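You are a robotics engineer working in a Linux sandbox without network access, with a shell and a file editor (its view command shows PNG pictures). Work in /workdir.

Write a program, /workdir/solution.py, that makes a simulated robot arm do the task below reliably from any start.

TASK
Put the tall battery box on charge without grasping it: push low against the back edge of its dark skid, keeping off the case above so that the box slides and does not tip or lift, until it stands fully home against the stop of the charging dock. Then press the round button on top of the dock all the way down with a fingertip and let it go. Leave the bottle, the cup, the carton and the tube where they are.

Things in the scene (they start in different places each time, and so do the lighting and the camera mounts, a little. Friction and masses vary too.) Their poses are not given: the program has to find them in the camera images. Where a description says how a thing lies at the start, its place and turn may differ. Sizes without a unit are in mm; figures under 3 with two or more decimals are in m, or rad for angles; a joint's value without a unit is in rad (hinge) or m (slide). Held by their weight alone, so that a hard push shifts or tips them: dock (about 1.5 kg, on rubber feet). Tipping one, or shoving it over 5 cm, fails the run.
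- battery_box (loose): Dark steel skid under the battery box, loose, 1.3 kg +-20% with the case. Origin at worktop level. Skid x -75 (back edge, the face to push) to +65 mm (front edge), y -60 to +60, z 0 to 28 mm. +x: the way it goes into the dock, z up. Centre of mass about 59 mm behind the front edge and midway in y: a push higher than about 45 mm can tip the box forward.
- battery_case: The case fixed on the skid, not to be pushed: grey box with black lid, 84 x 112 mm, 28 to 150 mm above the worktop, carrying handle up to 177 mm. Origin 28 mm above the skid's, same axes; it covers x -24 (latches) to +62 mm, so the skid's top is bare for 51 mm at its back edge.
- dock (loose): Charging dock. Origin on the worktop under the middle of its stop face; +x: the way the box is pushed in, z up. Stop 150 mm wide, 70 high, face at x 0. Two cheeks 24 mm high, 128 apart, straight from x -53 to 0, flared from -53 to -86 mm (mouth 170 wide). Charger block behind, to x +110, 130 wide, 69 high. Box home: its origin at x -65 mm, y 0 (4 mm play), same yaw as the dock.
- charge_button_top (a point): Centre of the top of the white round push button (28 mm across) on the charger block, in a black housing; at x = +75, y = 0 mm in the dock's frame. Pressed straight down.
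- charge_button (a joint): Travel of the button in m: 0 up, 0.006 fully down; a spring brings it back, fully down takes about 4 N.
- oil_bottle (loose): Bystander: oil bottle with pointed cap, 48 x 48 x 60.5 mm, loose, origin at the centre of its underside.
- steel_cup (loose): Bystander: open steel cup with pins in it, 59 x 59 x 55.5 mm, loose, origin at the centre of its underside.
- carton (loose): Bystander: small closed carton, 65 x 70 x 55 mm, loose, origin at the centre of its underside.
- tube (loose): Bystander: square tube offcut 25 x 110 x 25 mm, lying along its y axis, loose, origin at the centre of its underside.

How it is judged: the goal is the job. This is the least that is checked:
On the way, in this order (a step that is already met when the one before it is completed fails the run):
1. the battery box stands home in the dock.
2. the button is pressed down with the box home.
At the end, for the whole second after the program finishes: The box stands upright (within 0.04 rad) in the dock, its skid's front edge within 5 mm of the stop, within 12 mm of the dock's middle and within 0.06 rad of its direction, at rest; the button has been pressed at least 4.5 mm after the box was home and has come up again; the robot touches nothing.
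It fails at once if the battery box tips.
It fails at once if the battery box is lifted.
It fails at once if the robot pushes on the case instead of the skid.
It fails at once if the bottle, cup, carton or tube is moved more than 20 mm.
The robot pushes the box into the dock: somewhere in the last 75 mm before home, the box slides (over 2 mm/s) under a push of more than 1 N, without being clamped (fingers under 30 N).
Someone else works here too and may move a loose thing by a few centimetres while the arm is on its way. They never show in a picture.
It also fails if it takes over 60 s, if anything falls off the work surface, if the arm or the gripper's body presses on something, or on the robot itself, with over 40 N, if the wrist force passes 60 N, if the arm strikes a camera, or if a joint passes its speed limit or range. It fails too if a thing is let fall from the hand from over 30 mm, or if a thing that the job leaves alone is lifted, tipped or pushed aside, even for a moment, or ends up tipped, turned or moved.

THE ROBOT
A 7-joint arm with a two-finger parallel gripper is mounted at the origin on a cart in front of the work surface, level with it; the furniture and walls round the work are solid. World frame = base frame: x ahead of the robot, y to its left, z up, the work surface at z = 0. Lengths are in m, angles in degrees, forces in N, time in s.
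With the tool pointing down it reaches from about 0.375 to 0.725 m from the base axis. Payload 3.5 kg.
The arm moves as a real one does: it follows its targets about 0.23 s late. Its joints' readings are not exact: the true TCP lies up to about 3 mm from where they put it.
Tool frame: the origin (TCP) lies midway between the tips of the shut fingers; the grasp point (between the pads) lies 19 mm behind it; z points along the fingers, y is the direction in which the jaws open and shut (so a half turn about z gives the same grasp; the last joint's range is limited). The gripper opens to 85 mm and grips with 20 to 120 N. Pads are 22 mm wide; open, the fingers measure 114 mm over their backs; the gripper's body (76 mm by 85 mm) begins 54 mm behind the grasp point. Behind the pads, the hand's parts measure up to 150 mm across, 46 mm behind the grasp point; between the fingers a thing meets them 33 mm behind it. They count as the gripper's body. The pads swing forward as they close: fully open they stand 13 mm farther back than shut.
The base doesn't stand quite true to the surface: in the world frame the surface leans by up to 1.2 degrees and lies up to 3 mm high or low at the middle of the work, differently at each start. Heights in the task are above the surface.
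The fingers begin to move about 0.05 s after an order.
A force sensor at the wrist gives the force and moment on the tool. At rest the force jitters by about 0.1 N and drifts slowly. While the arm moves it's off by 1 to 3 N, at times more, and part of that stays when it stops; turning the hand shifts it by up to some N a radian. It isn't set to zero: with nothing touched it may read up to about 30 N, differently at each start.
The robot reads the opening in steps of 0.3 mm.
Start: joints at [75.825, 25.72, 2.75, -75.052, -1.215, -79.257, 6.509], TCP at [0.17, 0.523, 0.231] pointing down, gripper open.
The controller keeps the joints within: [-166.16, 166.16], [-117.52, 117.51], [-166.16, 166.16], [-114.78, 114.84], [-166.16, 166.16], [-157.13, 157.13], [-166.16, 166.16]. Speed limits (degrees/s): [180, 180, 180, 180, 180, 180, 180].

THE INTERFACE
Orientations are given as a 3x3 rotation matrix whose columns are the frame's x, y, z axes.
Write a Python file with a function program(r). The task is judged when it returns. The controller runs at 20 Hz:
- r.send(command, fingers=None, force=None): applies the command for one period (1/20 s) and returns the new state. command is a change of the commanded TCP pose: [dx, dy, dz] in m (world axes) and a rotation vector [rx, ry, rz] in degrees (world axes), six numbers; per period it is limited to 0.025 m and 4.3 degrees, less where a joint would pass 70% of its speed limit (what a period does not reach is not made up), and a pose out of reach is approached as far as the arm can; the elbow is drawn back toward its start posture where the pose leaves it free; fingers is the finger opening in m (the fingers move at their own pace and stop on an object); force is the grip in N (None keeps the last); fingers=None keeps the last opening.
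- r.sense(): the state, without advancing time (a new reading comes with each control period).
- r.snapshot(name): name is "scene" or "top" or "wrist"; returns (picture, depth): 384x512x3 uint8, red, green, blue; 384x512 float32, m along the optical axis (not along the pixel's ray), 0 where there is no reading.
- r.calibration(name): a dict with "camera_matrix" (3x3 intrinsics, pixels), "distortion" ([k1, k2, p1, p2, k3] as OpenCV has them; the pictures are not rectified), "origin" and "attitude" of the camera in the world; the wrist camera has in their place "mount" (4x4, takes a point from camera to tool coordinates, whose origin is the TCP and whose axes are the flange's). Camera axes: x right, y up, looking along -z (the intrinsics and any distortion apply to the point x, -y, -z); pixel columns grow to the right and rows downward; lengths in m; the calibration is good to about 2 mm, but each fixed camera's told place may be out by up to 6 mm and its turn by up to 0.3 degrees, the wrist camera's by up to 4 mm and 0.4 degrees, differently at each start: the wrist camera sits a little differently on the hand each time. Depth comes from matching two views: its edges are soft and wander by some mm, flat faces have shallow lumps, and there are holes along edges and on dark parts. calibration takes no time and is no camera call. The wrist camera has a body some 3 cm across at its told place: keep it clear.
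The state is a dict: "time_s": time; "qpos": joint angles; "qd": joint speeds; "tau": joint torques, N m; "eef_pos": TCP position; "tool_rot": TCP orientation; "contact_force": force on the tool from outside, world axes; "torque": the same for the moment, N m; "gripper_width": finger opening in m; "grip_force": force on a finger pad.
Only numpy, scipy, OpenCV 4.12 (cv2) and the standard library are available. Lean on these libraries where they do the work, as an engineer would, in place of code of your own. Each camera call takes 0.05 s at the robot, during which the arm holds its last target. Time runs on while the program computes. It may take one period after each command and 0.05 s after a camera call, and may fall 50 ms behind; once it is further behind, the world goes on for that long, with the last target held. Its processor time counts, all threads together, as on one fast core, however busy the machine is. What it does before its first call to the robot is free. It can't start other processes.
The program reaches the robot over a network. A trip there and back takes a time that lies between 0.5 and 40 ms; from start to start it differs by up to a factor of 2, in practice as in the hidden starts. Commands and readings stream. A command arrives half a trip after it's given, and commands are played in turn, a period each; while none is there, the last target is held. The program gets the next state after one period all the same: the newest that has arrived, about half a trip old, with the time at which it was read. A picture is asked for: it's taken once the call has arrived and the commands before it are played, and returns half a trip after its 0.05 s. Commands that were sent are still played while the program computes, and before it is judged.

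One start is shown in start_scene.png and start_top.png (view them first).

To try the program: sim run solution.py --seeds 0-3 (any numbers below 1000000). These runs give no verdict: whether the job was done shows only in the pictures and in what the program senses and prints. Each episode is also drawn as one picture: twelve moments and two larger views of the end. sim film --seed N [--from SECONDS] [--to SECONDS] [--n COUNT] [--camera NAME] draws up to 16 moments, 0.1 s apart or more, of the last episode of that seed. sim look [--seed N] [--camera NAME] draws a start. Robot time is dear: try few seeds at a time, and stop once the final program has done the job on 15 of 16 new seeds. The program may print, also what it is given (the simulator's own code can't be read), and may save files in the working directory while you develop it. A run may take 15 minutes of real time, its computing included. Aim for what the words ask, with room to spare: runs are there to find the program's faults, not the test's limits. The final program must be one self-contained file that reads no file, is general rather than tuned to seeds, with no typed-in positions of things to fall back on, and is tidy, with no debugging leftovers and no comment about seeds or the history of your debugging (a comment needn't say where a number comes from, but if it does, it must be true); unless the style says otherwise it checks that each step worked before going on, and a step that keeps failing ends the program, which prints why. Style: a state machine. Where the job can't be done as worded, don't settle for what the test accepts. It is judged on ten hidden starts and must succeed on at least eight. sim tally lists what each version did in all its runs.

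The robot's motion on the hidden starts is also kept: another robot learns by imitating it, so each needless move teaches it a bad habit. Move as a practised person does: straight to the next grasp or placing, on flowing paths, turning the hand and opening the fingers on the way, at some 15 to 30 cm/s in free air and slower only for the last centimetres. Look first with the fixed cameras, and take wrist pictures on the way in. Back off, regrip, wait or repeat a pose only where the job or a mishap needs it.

View /workdir/start_scene.png

View /workdir/start_top.png

```bash
cd /workdir; ls -la; sim --help; sim run --help; sim look --help; sim film --help; python -V; nproc
```

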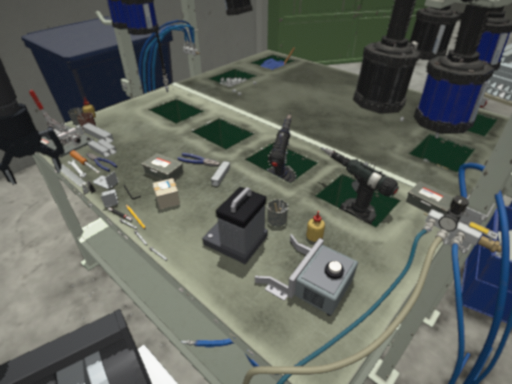

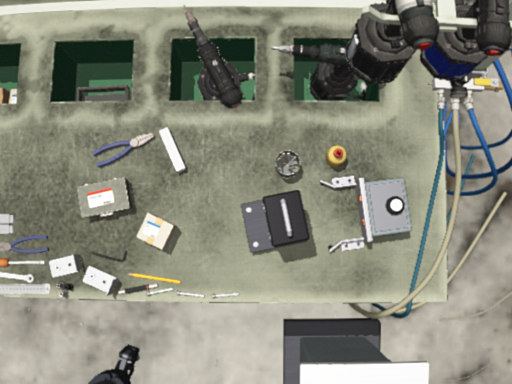

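```text
total 560
drwxr-xr-x  3 agent agent   4096 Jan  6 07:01 .
drwxr-xr-x 23 root  root    4096 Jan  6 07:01 ..
drwxr-xr-x  2 agent agent   4096 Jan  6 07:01 pics
-rw-r--r--  1 agent agent 265796 Jan  1  1970 start_scene.png
-rw-r--r--  1 agent agent 292094 Jan  1  1970 start_top.png
usage: sim [-h] {run,look,film,tally} ...

positional arguments:
  {run,look,film,tally}

options:
  -h, --help            show this help message and exit
usage: sim run [-h] [--seeds SEEDS] [--film] program

positional arguments:
  program

options:
  -h, --help     show this help message and exit
  --seeds SEEDS
  --film
usage: sim look [-h] [--seed SEED] [--camera CAMERA]

options:
  -h, --help       show this help message and exit
  --seed SEED
  --camera CAMERA
usage: sim film [-h] [--seed SEED] [--from START] [--to STOP] [--n N]
                [--camera CAMERA]

options:
  -h, --help       show this help message and exit
  --seed SEED
  --from START
  --to STOP
  --n N
  --camera CAMERA
Python 3.13.15
4
```

```bash
cd /workdir; mkdir -p data; cat > grab.py <<'E'
import numpy as np, pickle, time, os
def program(r):
    d={'s':r.sense()}
    for n in ('scene','top','wrist'):
        d[n]=r.snapshot(n); d[n+'_c']=r.calibration(n)
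    k=len(os.listdir('/workdir/data'))
    pickle.dump(d,open(f'/workdir/data/g{k}.pkl','wb'))
    if k==0:
        print(d['s']); 
        for n in ('scene','top','wrist'): print(d[n+'_c'])
    print(k)
E
time sim run grab.py --seeds 0-5; ls data pics; python -c "import cv2,scipy;print(cv2.__version__)"; python -c "import matplotlib"
```

```text
seed 0: ran (1.46 s)
  peaks (forces smoothed over 0.04 s; joint_speed as a share of its limit): {'wrist_N': 0.01, 'joint_speed': 0.0}
  printed:
    3
seed 1: ran (1.47 s)
  peaks (forces smoothed over 0.04 s; joint_speed as a share of its limit): {'wrist_N': 0.31, 'joint_speed': 0.0}
  printed:
    2
seed 2: ran (1.46 s)
  peaks (forces smoothed over 0.04 s; joint_speed as a share of its limit): {'wrist_N': 0.01, 'joint_speed': 0.0}
  printed:
    1
seed 3: ran (1.46 s)
  peaks (forces smoothed over 0.04 s; joint_speed as a share of its limit): {'wrist_N': 0.02, 'joint_speed': 0.0}
  printed:
    {'time_s': 0.0, 'qpos': array([ 75.70894754,  25.8580547 ,   2.89156995, -75.05608558,
            -1.0110468 , -79.25248173,   6.58169685]), 'qd': array([-0.01734021,  0.04444227, -0.02806374, -0.01889574, -0.00985273,
           -0.0868493 , -0.004952  ]), 'tau': array([ 6.30415949e-01, -3.29239725e+01, -1.98015731e+00,  1.75901770e+01,
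           -1.15866992e+00, -8.26000592e-01,  8.43471735e-03]), 'eef_pos': array([0.16858572, 0.52348437, 0.22962822]), 'tool_rot': array([[ 0.3103295 ,  0.95061563, -0.00505212],
           [ 0.95062468, -0.31033981, -0.00138458],
           [-0.00288408, -0.00437299, -0.99998628]]), 'contact_force': array([3.31176271, 0.07338217, 0.47861806]), 'torque': array([ 0.00255904, -0.04696681, -0.02682264]), 'grip_force': 0.0, 'gripper_width': 0.08544}
    {'camera_matrix': array([[341.18538322,   0.        , 252.77649526],
           [  0.        , 341.18538322, 200.47177738],
           [  0.        ,   0.        ,   1.        ]]), 'distortion': array([-0.03889898,  0.        ,  0.        ,  0.        ,  0.        ]), 'origin': array([ 0.03889803, -0.24636362,  0.66460718]), 'attitude': array([[ 0.71036704,  0.42146085, -0.56369266],
           [-0.7031341 ,  0.4605951 , -0.54171449],
           [ 0.03132263,  0.78116765,  0.62353508]])}
    {'camera_matrix': array([[568.40094192,   0.        , 260.02110147],
           [  0.        , 568.40094192, 194.45005687],
           [  0.        ,   0.        ,   1.        ]]), 'distortion': array([-0.19711474,  0.        ,  0.        ,  0.        ,  0.        ]), 'origin': array([0.41149851, 0.23484595, 1.40325292]), 'attitude': array([[-0.01234213,  0.99372032, -0.11120966],
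           [-0.99987681, -0.01334354, -0.00826491],
           [-0.00969694,  0.11109395,  0.9937626 ]])}
    {'camera_matrix': array([[324.43272934,   0.        , 260.8876198 ],
           [  0.        , 324.43272934, 197.52183841],
           [  0.        ,   0.        ,   1.        ]]), 'distortion': array([-0.08080689,  0.        ,  0.        ,  0.        ,  0.        ]), 'mount': array([[-2.21371705e-04,  9.60155098e-01,  2.79467600e-01,
             7.12684916e-02],
           [ 9.99999838e-01,  3.58925402e-04, -4.41025668e-04,
            -6.38528030e-03],
           [-5.23761064e-04,  2.79467458e-01, -9.60155022e-01,
            -1.41912378e-01],
           [ 0.00000000e+00,  0.00000000e+00,  0.00000000e+00,
             1.00000000e+00]])}
    0
seed 4: ran (1.47 s)
  peaks (forces smoothed over 0.04 s; joint_speed as a share of its limit): {'wrist_N': 0.24, 'joint_speed': 0.0}
  printed:
    5
seed 5: ran (1.46 s)
  peaks (forces smoothed over 0.04 s; joint_speed as a share of its limit): {'wrist_N': 0.06, 'joint_speed': 0.0}
  printed:
    4
6 run
data:
g0.pkl
g1.pkl
g2.pkl
g3.pkl
g4.pkl
g5.pkl

pics:
4.12.0

real	0m14.193s
user	0m0.019s
sys	0m0.014s
Traceback (most recent call last):
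  File "<string>", line 1, in <module>
    import matplotlib
ModuleNotFoundError: No module named 'matplotlib'
```

```bash
cd /workdir; cat > v.py <<'E'
import pickle,numpy as np,cv2
D=[pickle.load(open(f'data/g{k}.pkl','rb')) for k in range(6)]
for n in ('top','scene','wrist'):
    ims=[d[n][0][...,::-1] for d in D]
    cv2.imwrite(f'pics/all_{n}.png',np.vstack([np.hstack(ims[:3]),np.hstack(ims[3:])]))
for d in D: print(d['top_c']['origin'],d['scene_c']['origin'],d['wrist_c']['mount'][:3,3],d['s']['eef_pos'],d['s']['contact_force'])
E
python v.py
```

View /workdir/pics/all_top.png

View /workdir/pics/all_scene.png

View /workdir/pics/all_wrist.png

```text
[0.41149851 0.23484595 1.40325292] [ 0.03889803 -0.24636362  0.66460718] [ 0.07126849 -0.00638528 -0.14191238] [0.16858572 0.52348437 0.22962822] [3.31176271 0.07338217 0.47861806]
[0.41918951 0.22376023 1.41235165] [ 0.04031838 -0.26348297  0.66651829] [ 0.07126856 -0.00638921 -0.14190952] [0.1685384  0.52353649 0.23092002] [-0.27803941 -2.46704355 -9.99630721]
[0.46083723 0.25240978 1.38659564] [ 0.07468781 -0.234748    0.6787116 ] [ 0.0712675  -0.00638654 -0.14191165] [0.16633391 0.52375573 0.22877662] [ 0.98624773 -6.73569283 -2.99726353]
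[0.43859585 0.24608726 1.39205467] [ 0.04757818 -0.26129943  0.66463671] [ 0.07126729 -0.00638377 -0.14191371] [0.16801084 0.52370646 0.23092281] [  3.69839237   6.93827535 -11.61076417]
[0.41502581 0.22503597 1.41043121] [ 0.05449257 -0.23762182  0.65976886] [ 0.07126866 -0.00638738 -0.14191082] [0.1666255  0.52495572 0.23092201] [ 1.51697093 -8.13506283 -1.61622955]
[0.45633003 0.25397927 1.38571866] [ 0.06693129 -0.22922312  0.70228355] [ 0.07126681 -0.00638689 -0.14191153] [0.16634588 0.52369842 0.23005912] [-8.3405541  -0.77645523 -2.47755845]
```

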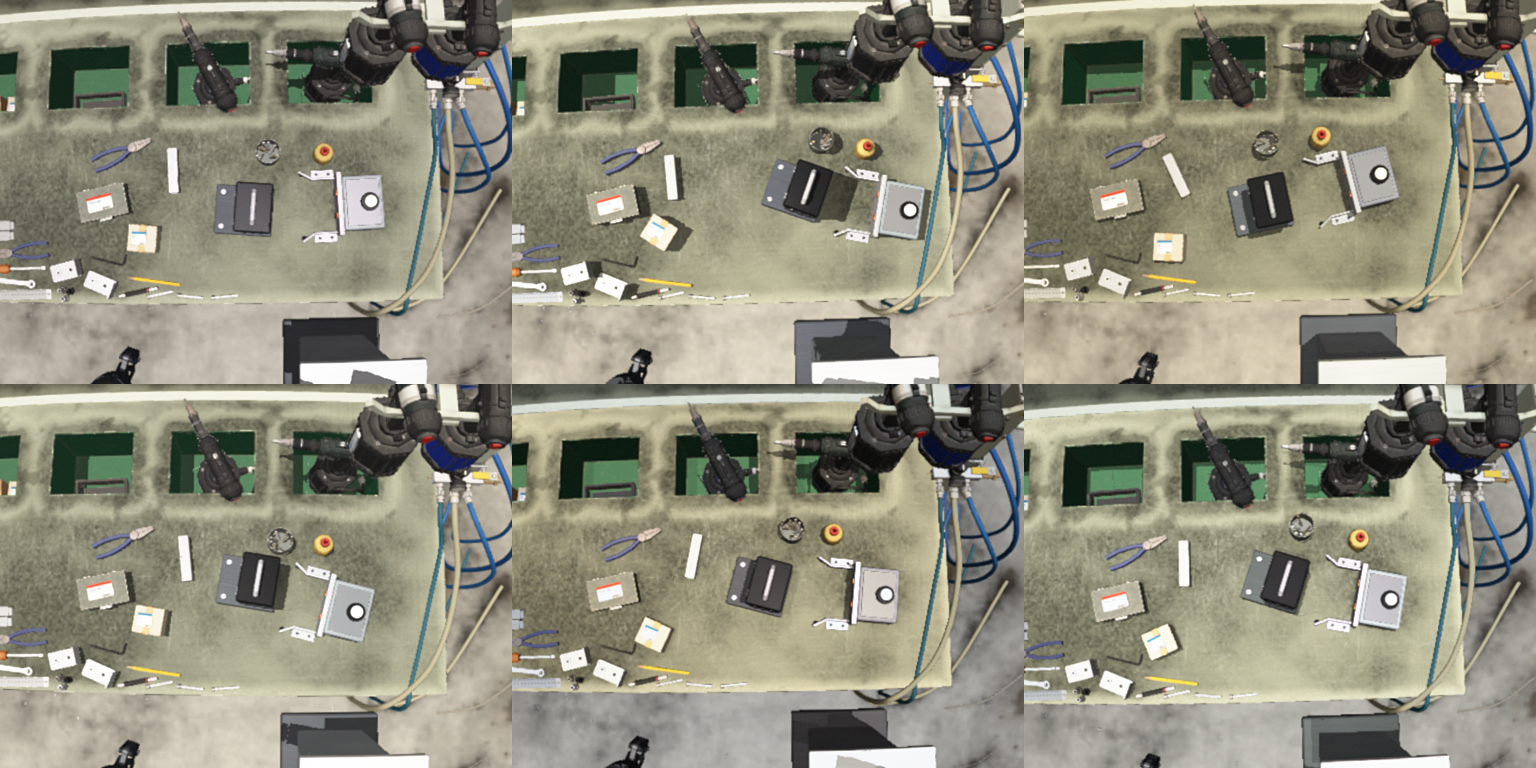

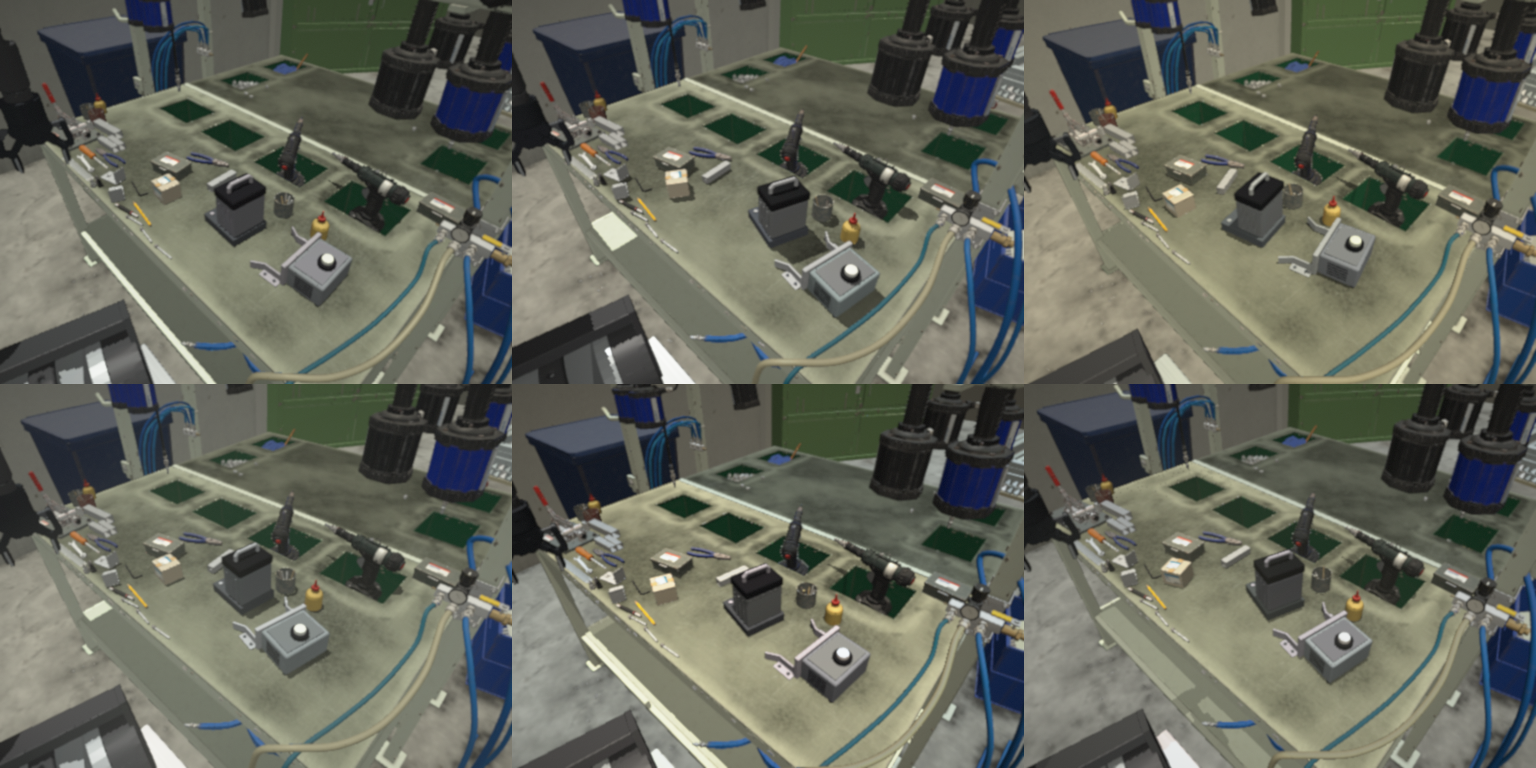

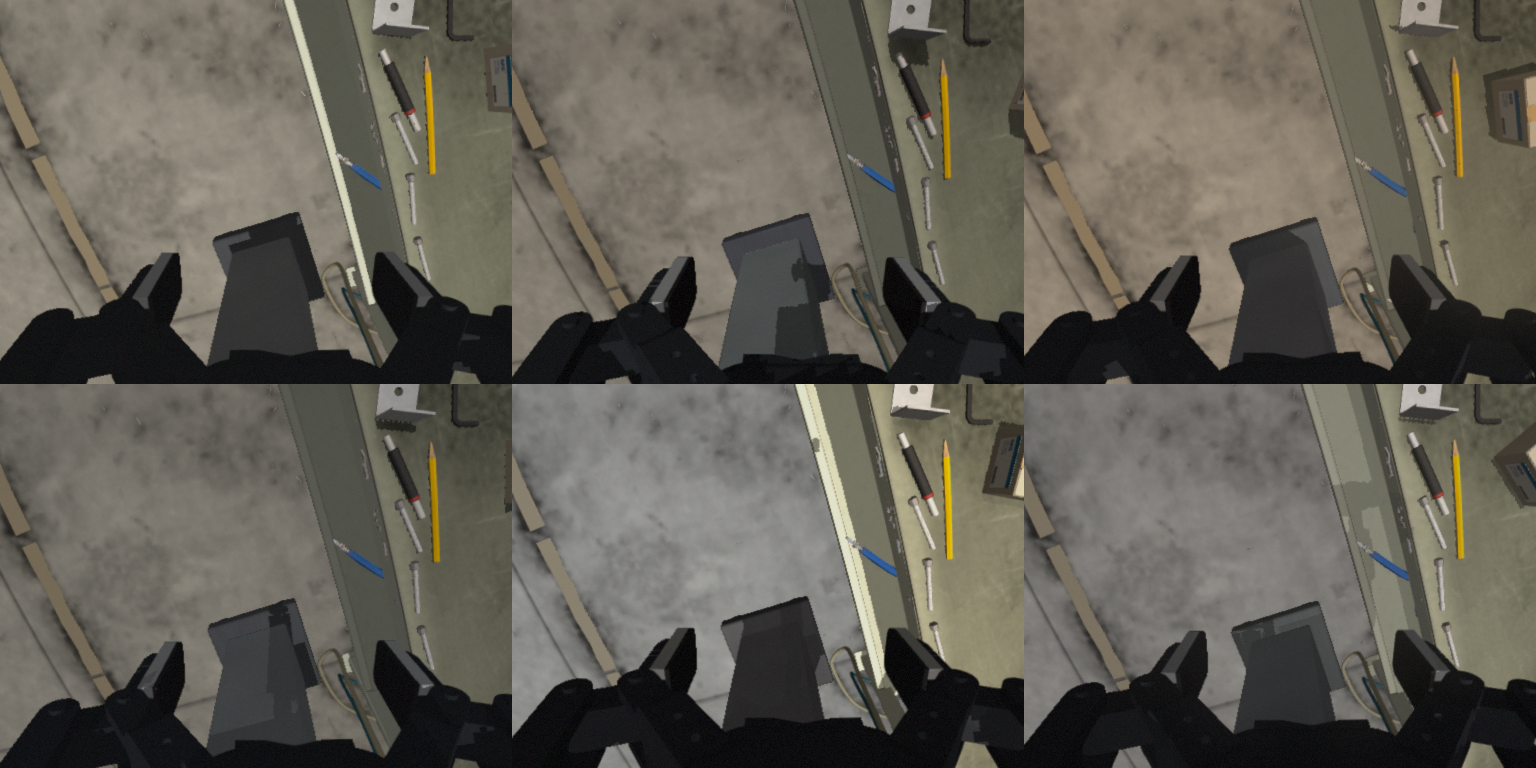

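```bash
cd /workdir; cat > u.py <<'E'
import pickle,numpy as np,cv2
def cloud(depth,c,R=None,o=None):
    if R is None: R,o=c['attitude'],c['origin']
    v,u=np.mgrid[:384,:512]
    n=cv2.undistortPointsIter(np.stack([u,v],-1).reshape(-1,1,2).astype(np.float64),c['camera_matrix'],c['distortion'],None,None,(3,20,1e-6)).reshape(384,512,2)
    p=np.stack([n[...,0],-n[...,1],-np.ones((384,512))],-1)*depth[...,None]
    return p@R.T+o
E
cat > v.py <<'E'
from u import *
D=[pickle.load(open(f'data/g{k}.pkl','rb')) for k in range(6)]
rows=[]
for d in D[:2]:
  row=[]
  for n,sl in (('top',np.s_[120:280,190:440]),('scene',np.s_[160:320,150:400])):
    P=cloud(d[n][1],d[n+'_c']); z=P[...,2]
    im=cv2.applyColorMap(np.clip((z+.02)/.2*255,0,255).astype(np.uint8),cv2.COLORMAP_TURBO); im[d[n][1]==0]=0
    row.append(np.hstack([cv2.resize(x[sl],None,fx=3,fy=3,interpolation=cv2.INTER_NEAREST) for x in (d[n][0][...,::-1],im)]))
  rows.append(np.vstack(row))
cv2.imwrite('pics/a.png',rows[0]);cv2.imwrite('pics/b.png',rows[1])
for d in D:
  for n in('top','scene'):
    P=cloud(d[n][1],d[n+'_c'])[d[n][1]>0]
    m=(P[:,0]>.36)&(P[:,0]<.72)&(abs(P[:,1]-.1)<.35)&(abs(P[:,2])<.02); Q=P[m]
    for t in (.01,.005,.004,.004):
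        A=np.c_[Q[:,:2]-[.55,.1],np.ones(len(Q))]; k=np.linalg.lstsq(A,Q[:,2],rcond=None)[0]; r=Q[:,2]-A@k; Q=Q[abs(r)<t]
    print(n,k.round(4),r.std().round(4),len(Q),m.sum())
d=D[0];P=cloud(d['top'][1],d['top_c'])
for u,v in((253,208),(370,200),(142,238),(172,170),(250,300),(250,110),(440,250)):print(P[v,u])
E
python v.py
```

View /workdir/pics/a.png

View /workdir/pics/b.png

```text
top [ 0.0151  0.0005 -0.0013] 0.0021 20335 30599
scene [ 0.0223  0.002  -0.0054] 0.0017 18040 21618
top [0.0035 0.0147 0.0006] 0.0021 20354 29939
scene [ 0.0042  0.0182 -0.0029] 0.0017 16692 20155
top [-0.0135  0.0036 -0.0059] 0.0021 20298 30695
scene [-0.0149  0.0008 -0.0012] 0.0016 19966 23022
top [-0.0004  0.0104 -0.0033] 0.0021 20719 30810
scene [-0.0044  0.0146  0.0025] 0.0016 18297 21109
top [ 0.0002  0.0117 -0.015 ] 0.0021 17158 25283
scene [-0.0009  0.0139 -0.0045] 0.0017 19175 22746
top [-0.0117 -0.004  -0.0011] 0.0021 21218 31058
scene [-0.0146 -0.0045  0.0047] 0.0017 18794 21040
[0.52023215 0.26081169 0.16758848]
[ 0.54248197 -0.01188043  0.08485627]
[0.46119533 0.52973279 0.05613866]
[0.62972971 0.46318467 0.02275231]
[ 0.30810575  0.27447168 -0.0065155 ]
[0.78333814 0.26917738 0.00452677]
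[ 0.42251678 -0.20677552 -0.01290612]
```

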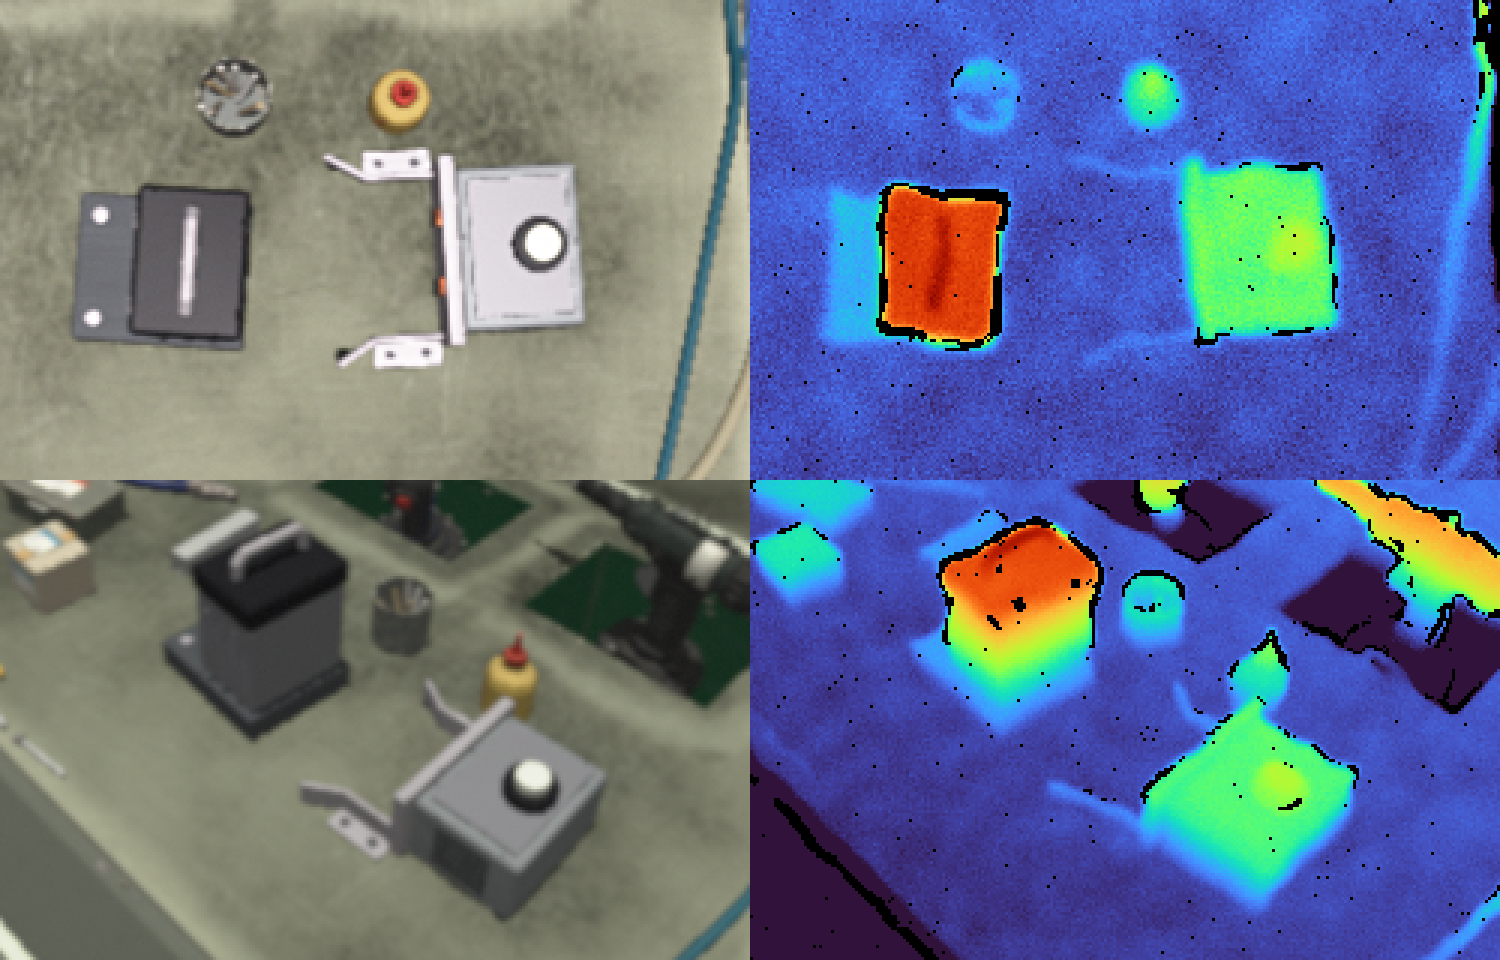

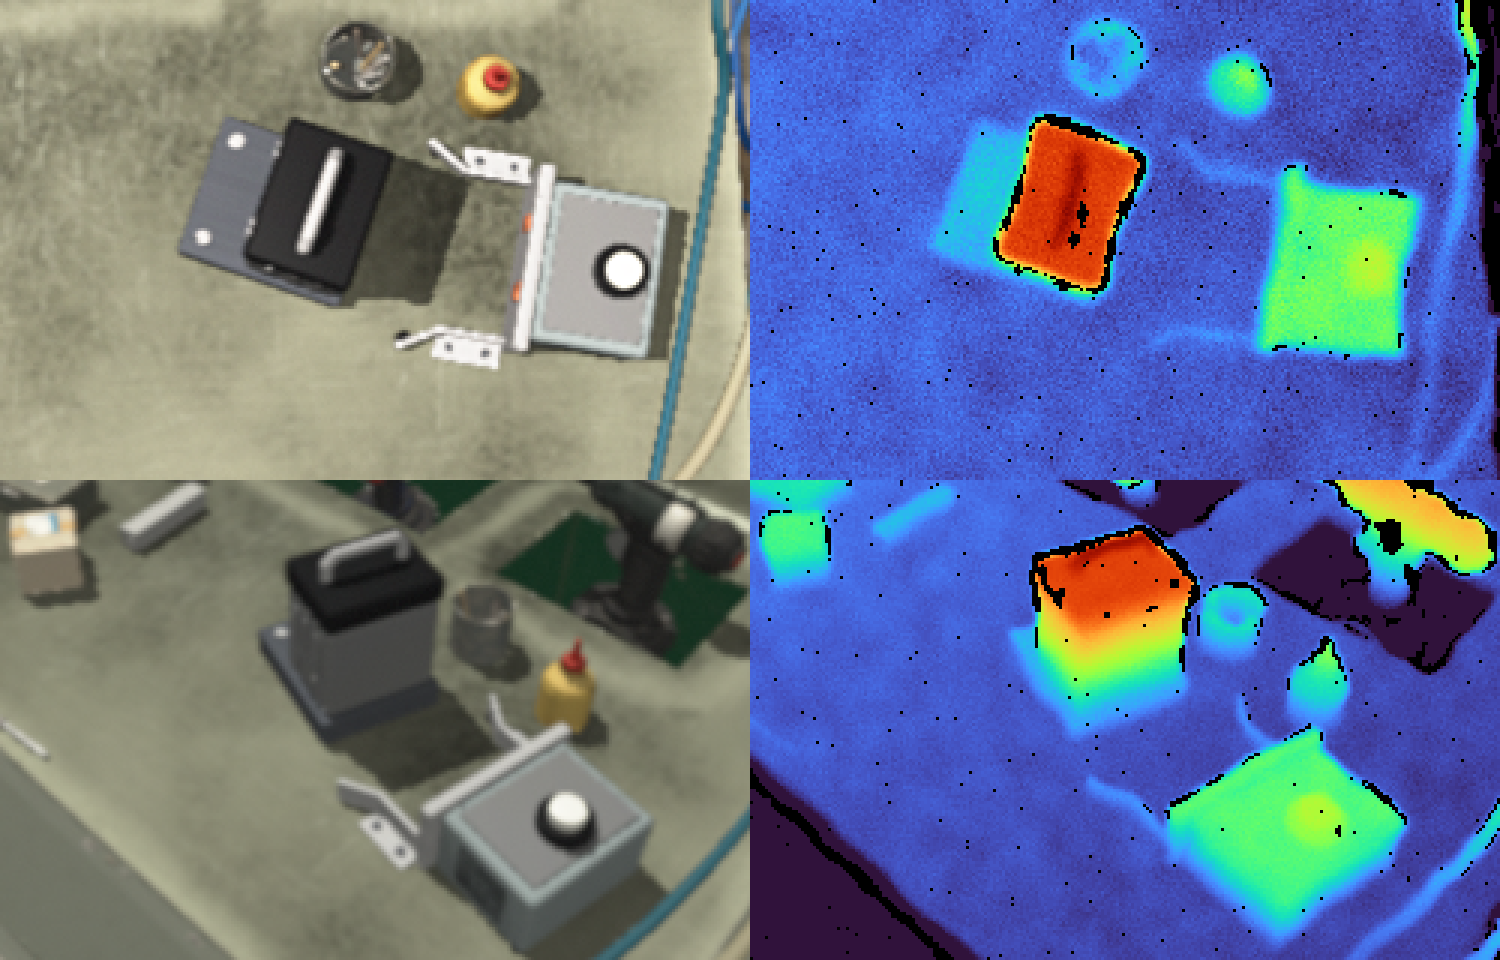

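```bash
cd /workdir; cat > p0.py <<'E'
import numpy as np, cv2
from u import cloud
def rot2(a): return np.array([[np.cos(a),-np.sin(a)],[np.sin(a),np.cos(a)]])
def plane(P):
    Q=P.reshape(-1,3); rr=np.hypot(Q[:,0],Q[:,1]); Q=Q[(abs(Q[:,2])<.025)&(rr>.35)&(rr<.8)&(Q[:,0]>.3)]
    A=np.c_[Q[:,:2],np.ones(len(Q))]; m=np.ones(len(Q),bool)
    for t in (.012,.007,.005,.004,.004):
        k=np.linalg.lstsq(A[m],Q[m,2],rcond=None)[0]; m=abs(Q[:,2]-A@k)<t
    return k
BOX=[(-.075,.065,.06,.028),(-.022,.062,.056,.15)]
DOCK=[(0,.11,.065,.069),(0,.01,.075,.07),(.06,.09,.015,.083)]
def find(P,h,ok,model,level,size):
    m=(ok&(abs(h-level)<.014)).astype(np.uint8)
    m=cv2.morphologyEx(m,cv2.MORPH_OPEN,np.ones((3,3)))
    m=cv2.morphologyEx(m,cv2.MORPH_CLOSE,np.ones((5,5)))
    n,lab,st,_=cv2.connectedComponentsWithStats(m); best=None
    for i in range(1,n):
        if st[i,4]<400: continue
        xy=P[(lab==i)&ok&(abs(h-level)<.02)][:,:2]
        c,s,a=cv2.minAreaRect(xy.astype(np.float32))
        near=ok&(np.linalg.norm(P[...,:2]-c,axis=-1)<.11)
        for k in range(4):
            y=np.radians(a)+k*np.pi/2; o=c-rot2(y)@[size,0]
            L=(P[near][:,:2]-o)@rot2(y); e=np.zeros(len(L))
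            for x0,x1,w,z in model: e[(L[:,0]>x0)&(L[:,0]<x1)&(abs(L[:,1])<w)]=z
            sc=np.minimum(abs(h[near]-e),.02).mean()
            if best is None or sc<best[0]: best=(sc,np.r_[o,(y+np.pi)%(2*np.pi)-np.pi],s)
    return best
def survey(img,depth,c):
    P=cloud(depth,c); k=plane(P); h=P[...,2]-P[...,:2]@k[:2]-k[2]
    return k,find(P,h,depth>0,BOX,.15,.02),find(P,h,depth>0,DOCK,.072,.055)
if __name__=='__main__':
    import pickle
    for i in range(6):
        d=pickle.load(open(f'data/g{i}.pkl','rb')); k,b,dk=survey(*d['top'],d['top_c'])
        print(np.round(b[0],4),b[1].round(3),np.round(b[2],3),np.round(dk[0],4),dk[1].round(3),np.round(dk[2],3),((b[1][:2]-dk[1][:2])@rot2(dk[1][2])).round(3),np.degrees(b[1][2]-dk[1][2]).round(1))
E
python p0.py
```

```text
0.0051 [ 0.525  0.283 -1.678] [0.081 0.103] 0.0054 [ 0.537  0.065 -1.521] [0.128 0.11 ] [-0.218 -0.001] -9.0
0.0057 [ 0.579  0.183 -1.945] [0.079 0.103] 0.0061 [ 0.534 -0.002 -1.747] [0.107 0.14 ] [-0.19   0.012] -11.3
0.0051 [ 0.531  0.296 -1.387] [0.108 0.083] 0.0057 [ 0.579  0.095 -1.403] [0.13  0.115] [-0.206 -0.014] 0.9
0.0053 [ 0.578  0.283 -1.783] [0.078 0.105] 0.0053 [ 0.522  0.108 -1.777] [0.109 0.135] [-0.182  0.019] -0.4
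0.0059 [ 0.556  0.267 -1.829] [0.079 0.11 ] 0.0055 [ 0.537  0.05  -1.708] [0.109 0.139] [-0.218 -0.011] -6.9
0.0056 [ 0.586  0.257 -1.964] [0.081 0.107] 0.0054 [ 0.546  0.07  -1.8  ] [0.107 0.128] [-0.191 -0.003] -9.4
```

```bash
cd /workdir; cat > probe.py <<'E'
import sys; sys.path.insert(0,'/workdir')
import numpy as np, pickle, os, time
from scipy.spatial.transform import Rotation as Ro
from p0 import *
def program(r):
    log=[];pics=[]
    s=r.sense(); cal={n:r.calibration(n) for n in('top','scene','wrist')}
    k,b,d=survey(*r.snapshot('top'),cal['top']); b=b[1];d=d[1]
    s=r.sense()
    cur=[s['eef_pos'].copy(),s['tool_rot'].copy()]
    def R(y): return np.array([[-np.cos(y),-np.sin(y),0],[-np.sin(y),np.cos(y),0],[0,0,-1]])
    def W(p,x,y,z):
        xy=p[:2]+rot2(p[2])@[x,y]; return np.r_[xy,z+xy@k[:2]+k[2]]
    def step(p,Rn,f=None,tag=''):
        s=r.send(np.r_[p-cur[0],Ro.from_matrix(Rn@cur[1].T).as_rotvec(degrees=True)],f); cur[:]=p,Rn
        log.append((tag,p.copy(),s)); return s
    def go(p,Rn,T,f=None,tag='',hold=10):
        p0,R0=cur; rv=Ro.from_matrix(Rn@R0.T).as_rotvec(); n=int(T*20)
        for i in range(1,n+hold+1):
            u=min(i/n,1);u=u*u*(3-2*u); step(p0+(p-p0)*u,Ro.from_rotvec(rv*u).as_matrix()@R0,f,tag)
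    def shots(tag):
        for n in('wrist','top','scene'):
            t0=r.sense()['time_s'];im=r.snapshot(n); pics.append((tag,n,im,r.sense(),t0))
    shots('start')
    go(W(b,-.16,0,.2),R(b[2]),2,.06,'a');shots('a')
    go(W(b,-.105,0,.1),R(b[2]),1,.06,'b');shots('b')
    go(W(b,-.105,0,.01),R(b[2]),1,.06,'c');shots('c')
    go(W(b,-.04,0,.01),R(b[2]),2.5,.06,'push');shots('d')
    # straight on toward the dock
    p0=cur[0]; p1=W(d,-.151-.03,0,.01)
    go(p1,R(d[2]),3,.06,'push2');shots('e')
    f0=np.mean([l[2]['contact_force'] for l in log if l[0]=='c'][-5:],0); ax=np.r_[np.cos(d[2]),np.sin(d[2]),0]
    for i in range(80):
        s=step(cur[0]+ax*.0006,cur[1],None,'seat')
        if -(s['contact_force']-f0)@ax>13: break
    go(cur[0],cur[1],.1,None,'hold');shots('f')
    go(cur[0]-ax*.015+[0,0,.02],cur[1],.5,None,'back',0)
    go(cur[0]+[0,0,.19],cur[1],1.2,0,'up');shots('g')
    go(W(d,.075,0,.22),cur[1],1.3,0,'over');shots('h')
    go(W(d,.075,0,.12),cur[1],1,0,'dn');shots('i')
    f0=log[-1][2]['contact_force']
    for i in range(80):
        s=step(cur[0]-[0,0,.0007],cur[1],None,'press')
        if (s['contact_force']-f0)[2]>9: break
    go(cur[0],cur[1],.1,None,'hold2');shots('j')
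    go(cur[0]+[0,0,.04],cur[1],.6,0,'rel')
    pickle.dump(dict(log=log,pics=pics,cal=cal,k=k,b=b,d=d),open(f'/workdir/data/p{int(b[0]*1e4)}.pkl','wb')); print(int(b[0]*1e4))
E
sim run probe.py --seeds 3; ls pics
```

```text
seed 3: ran (29.98 s)
  peaks (forces smoothed over 0.04 s; joint_speed as a share of its limit): {'wrist_N': 25.92, 'joint_speed': 0.19}
  printed:
    5262
seed 3 drawn, picture: /workdir/pics/film_7_3.png
1 run
a.png
all_scene.png
all_top.png
all_wrist.png
b.png
film_7_3.png
```

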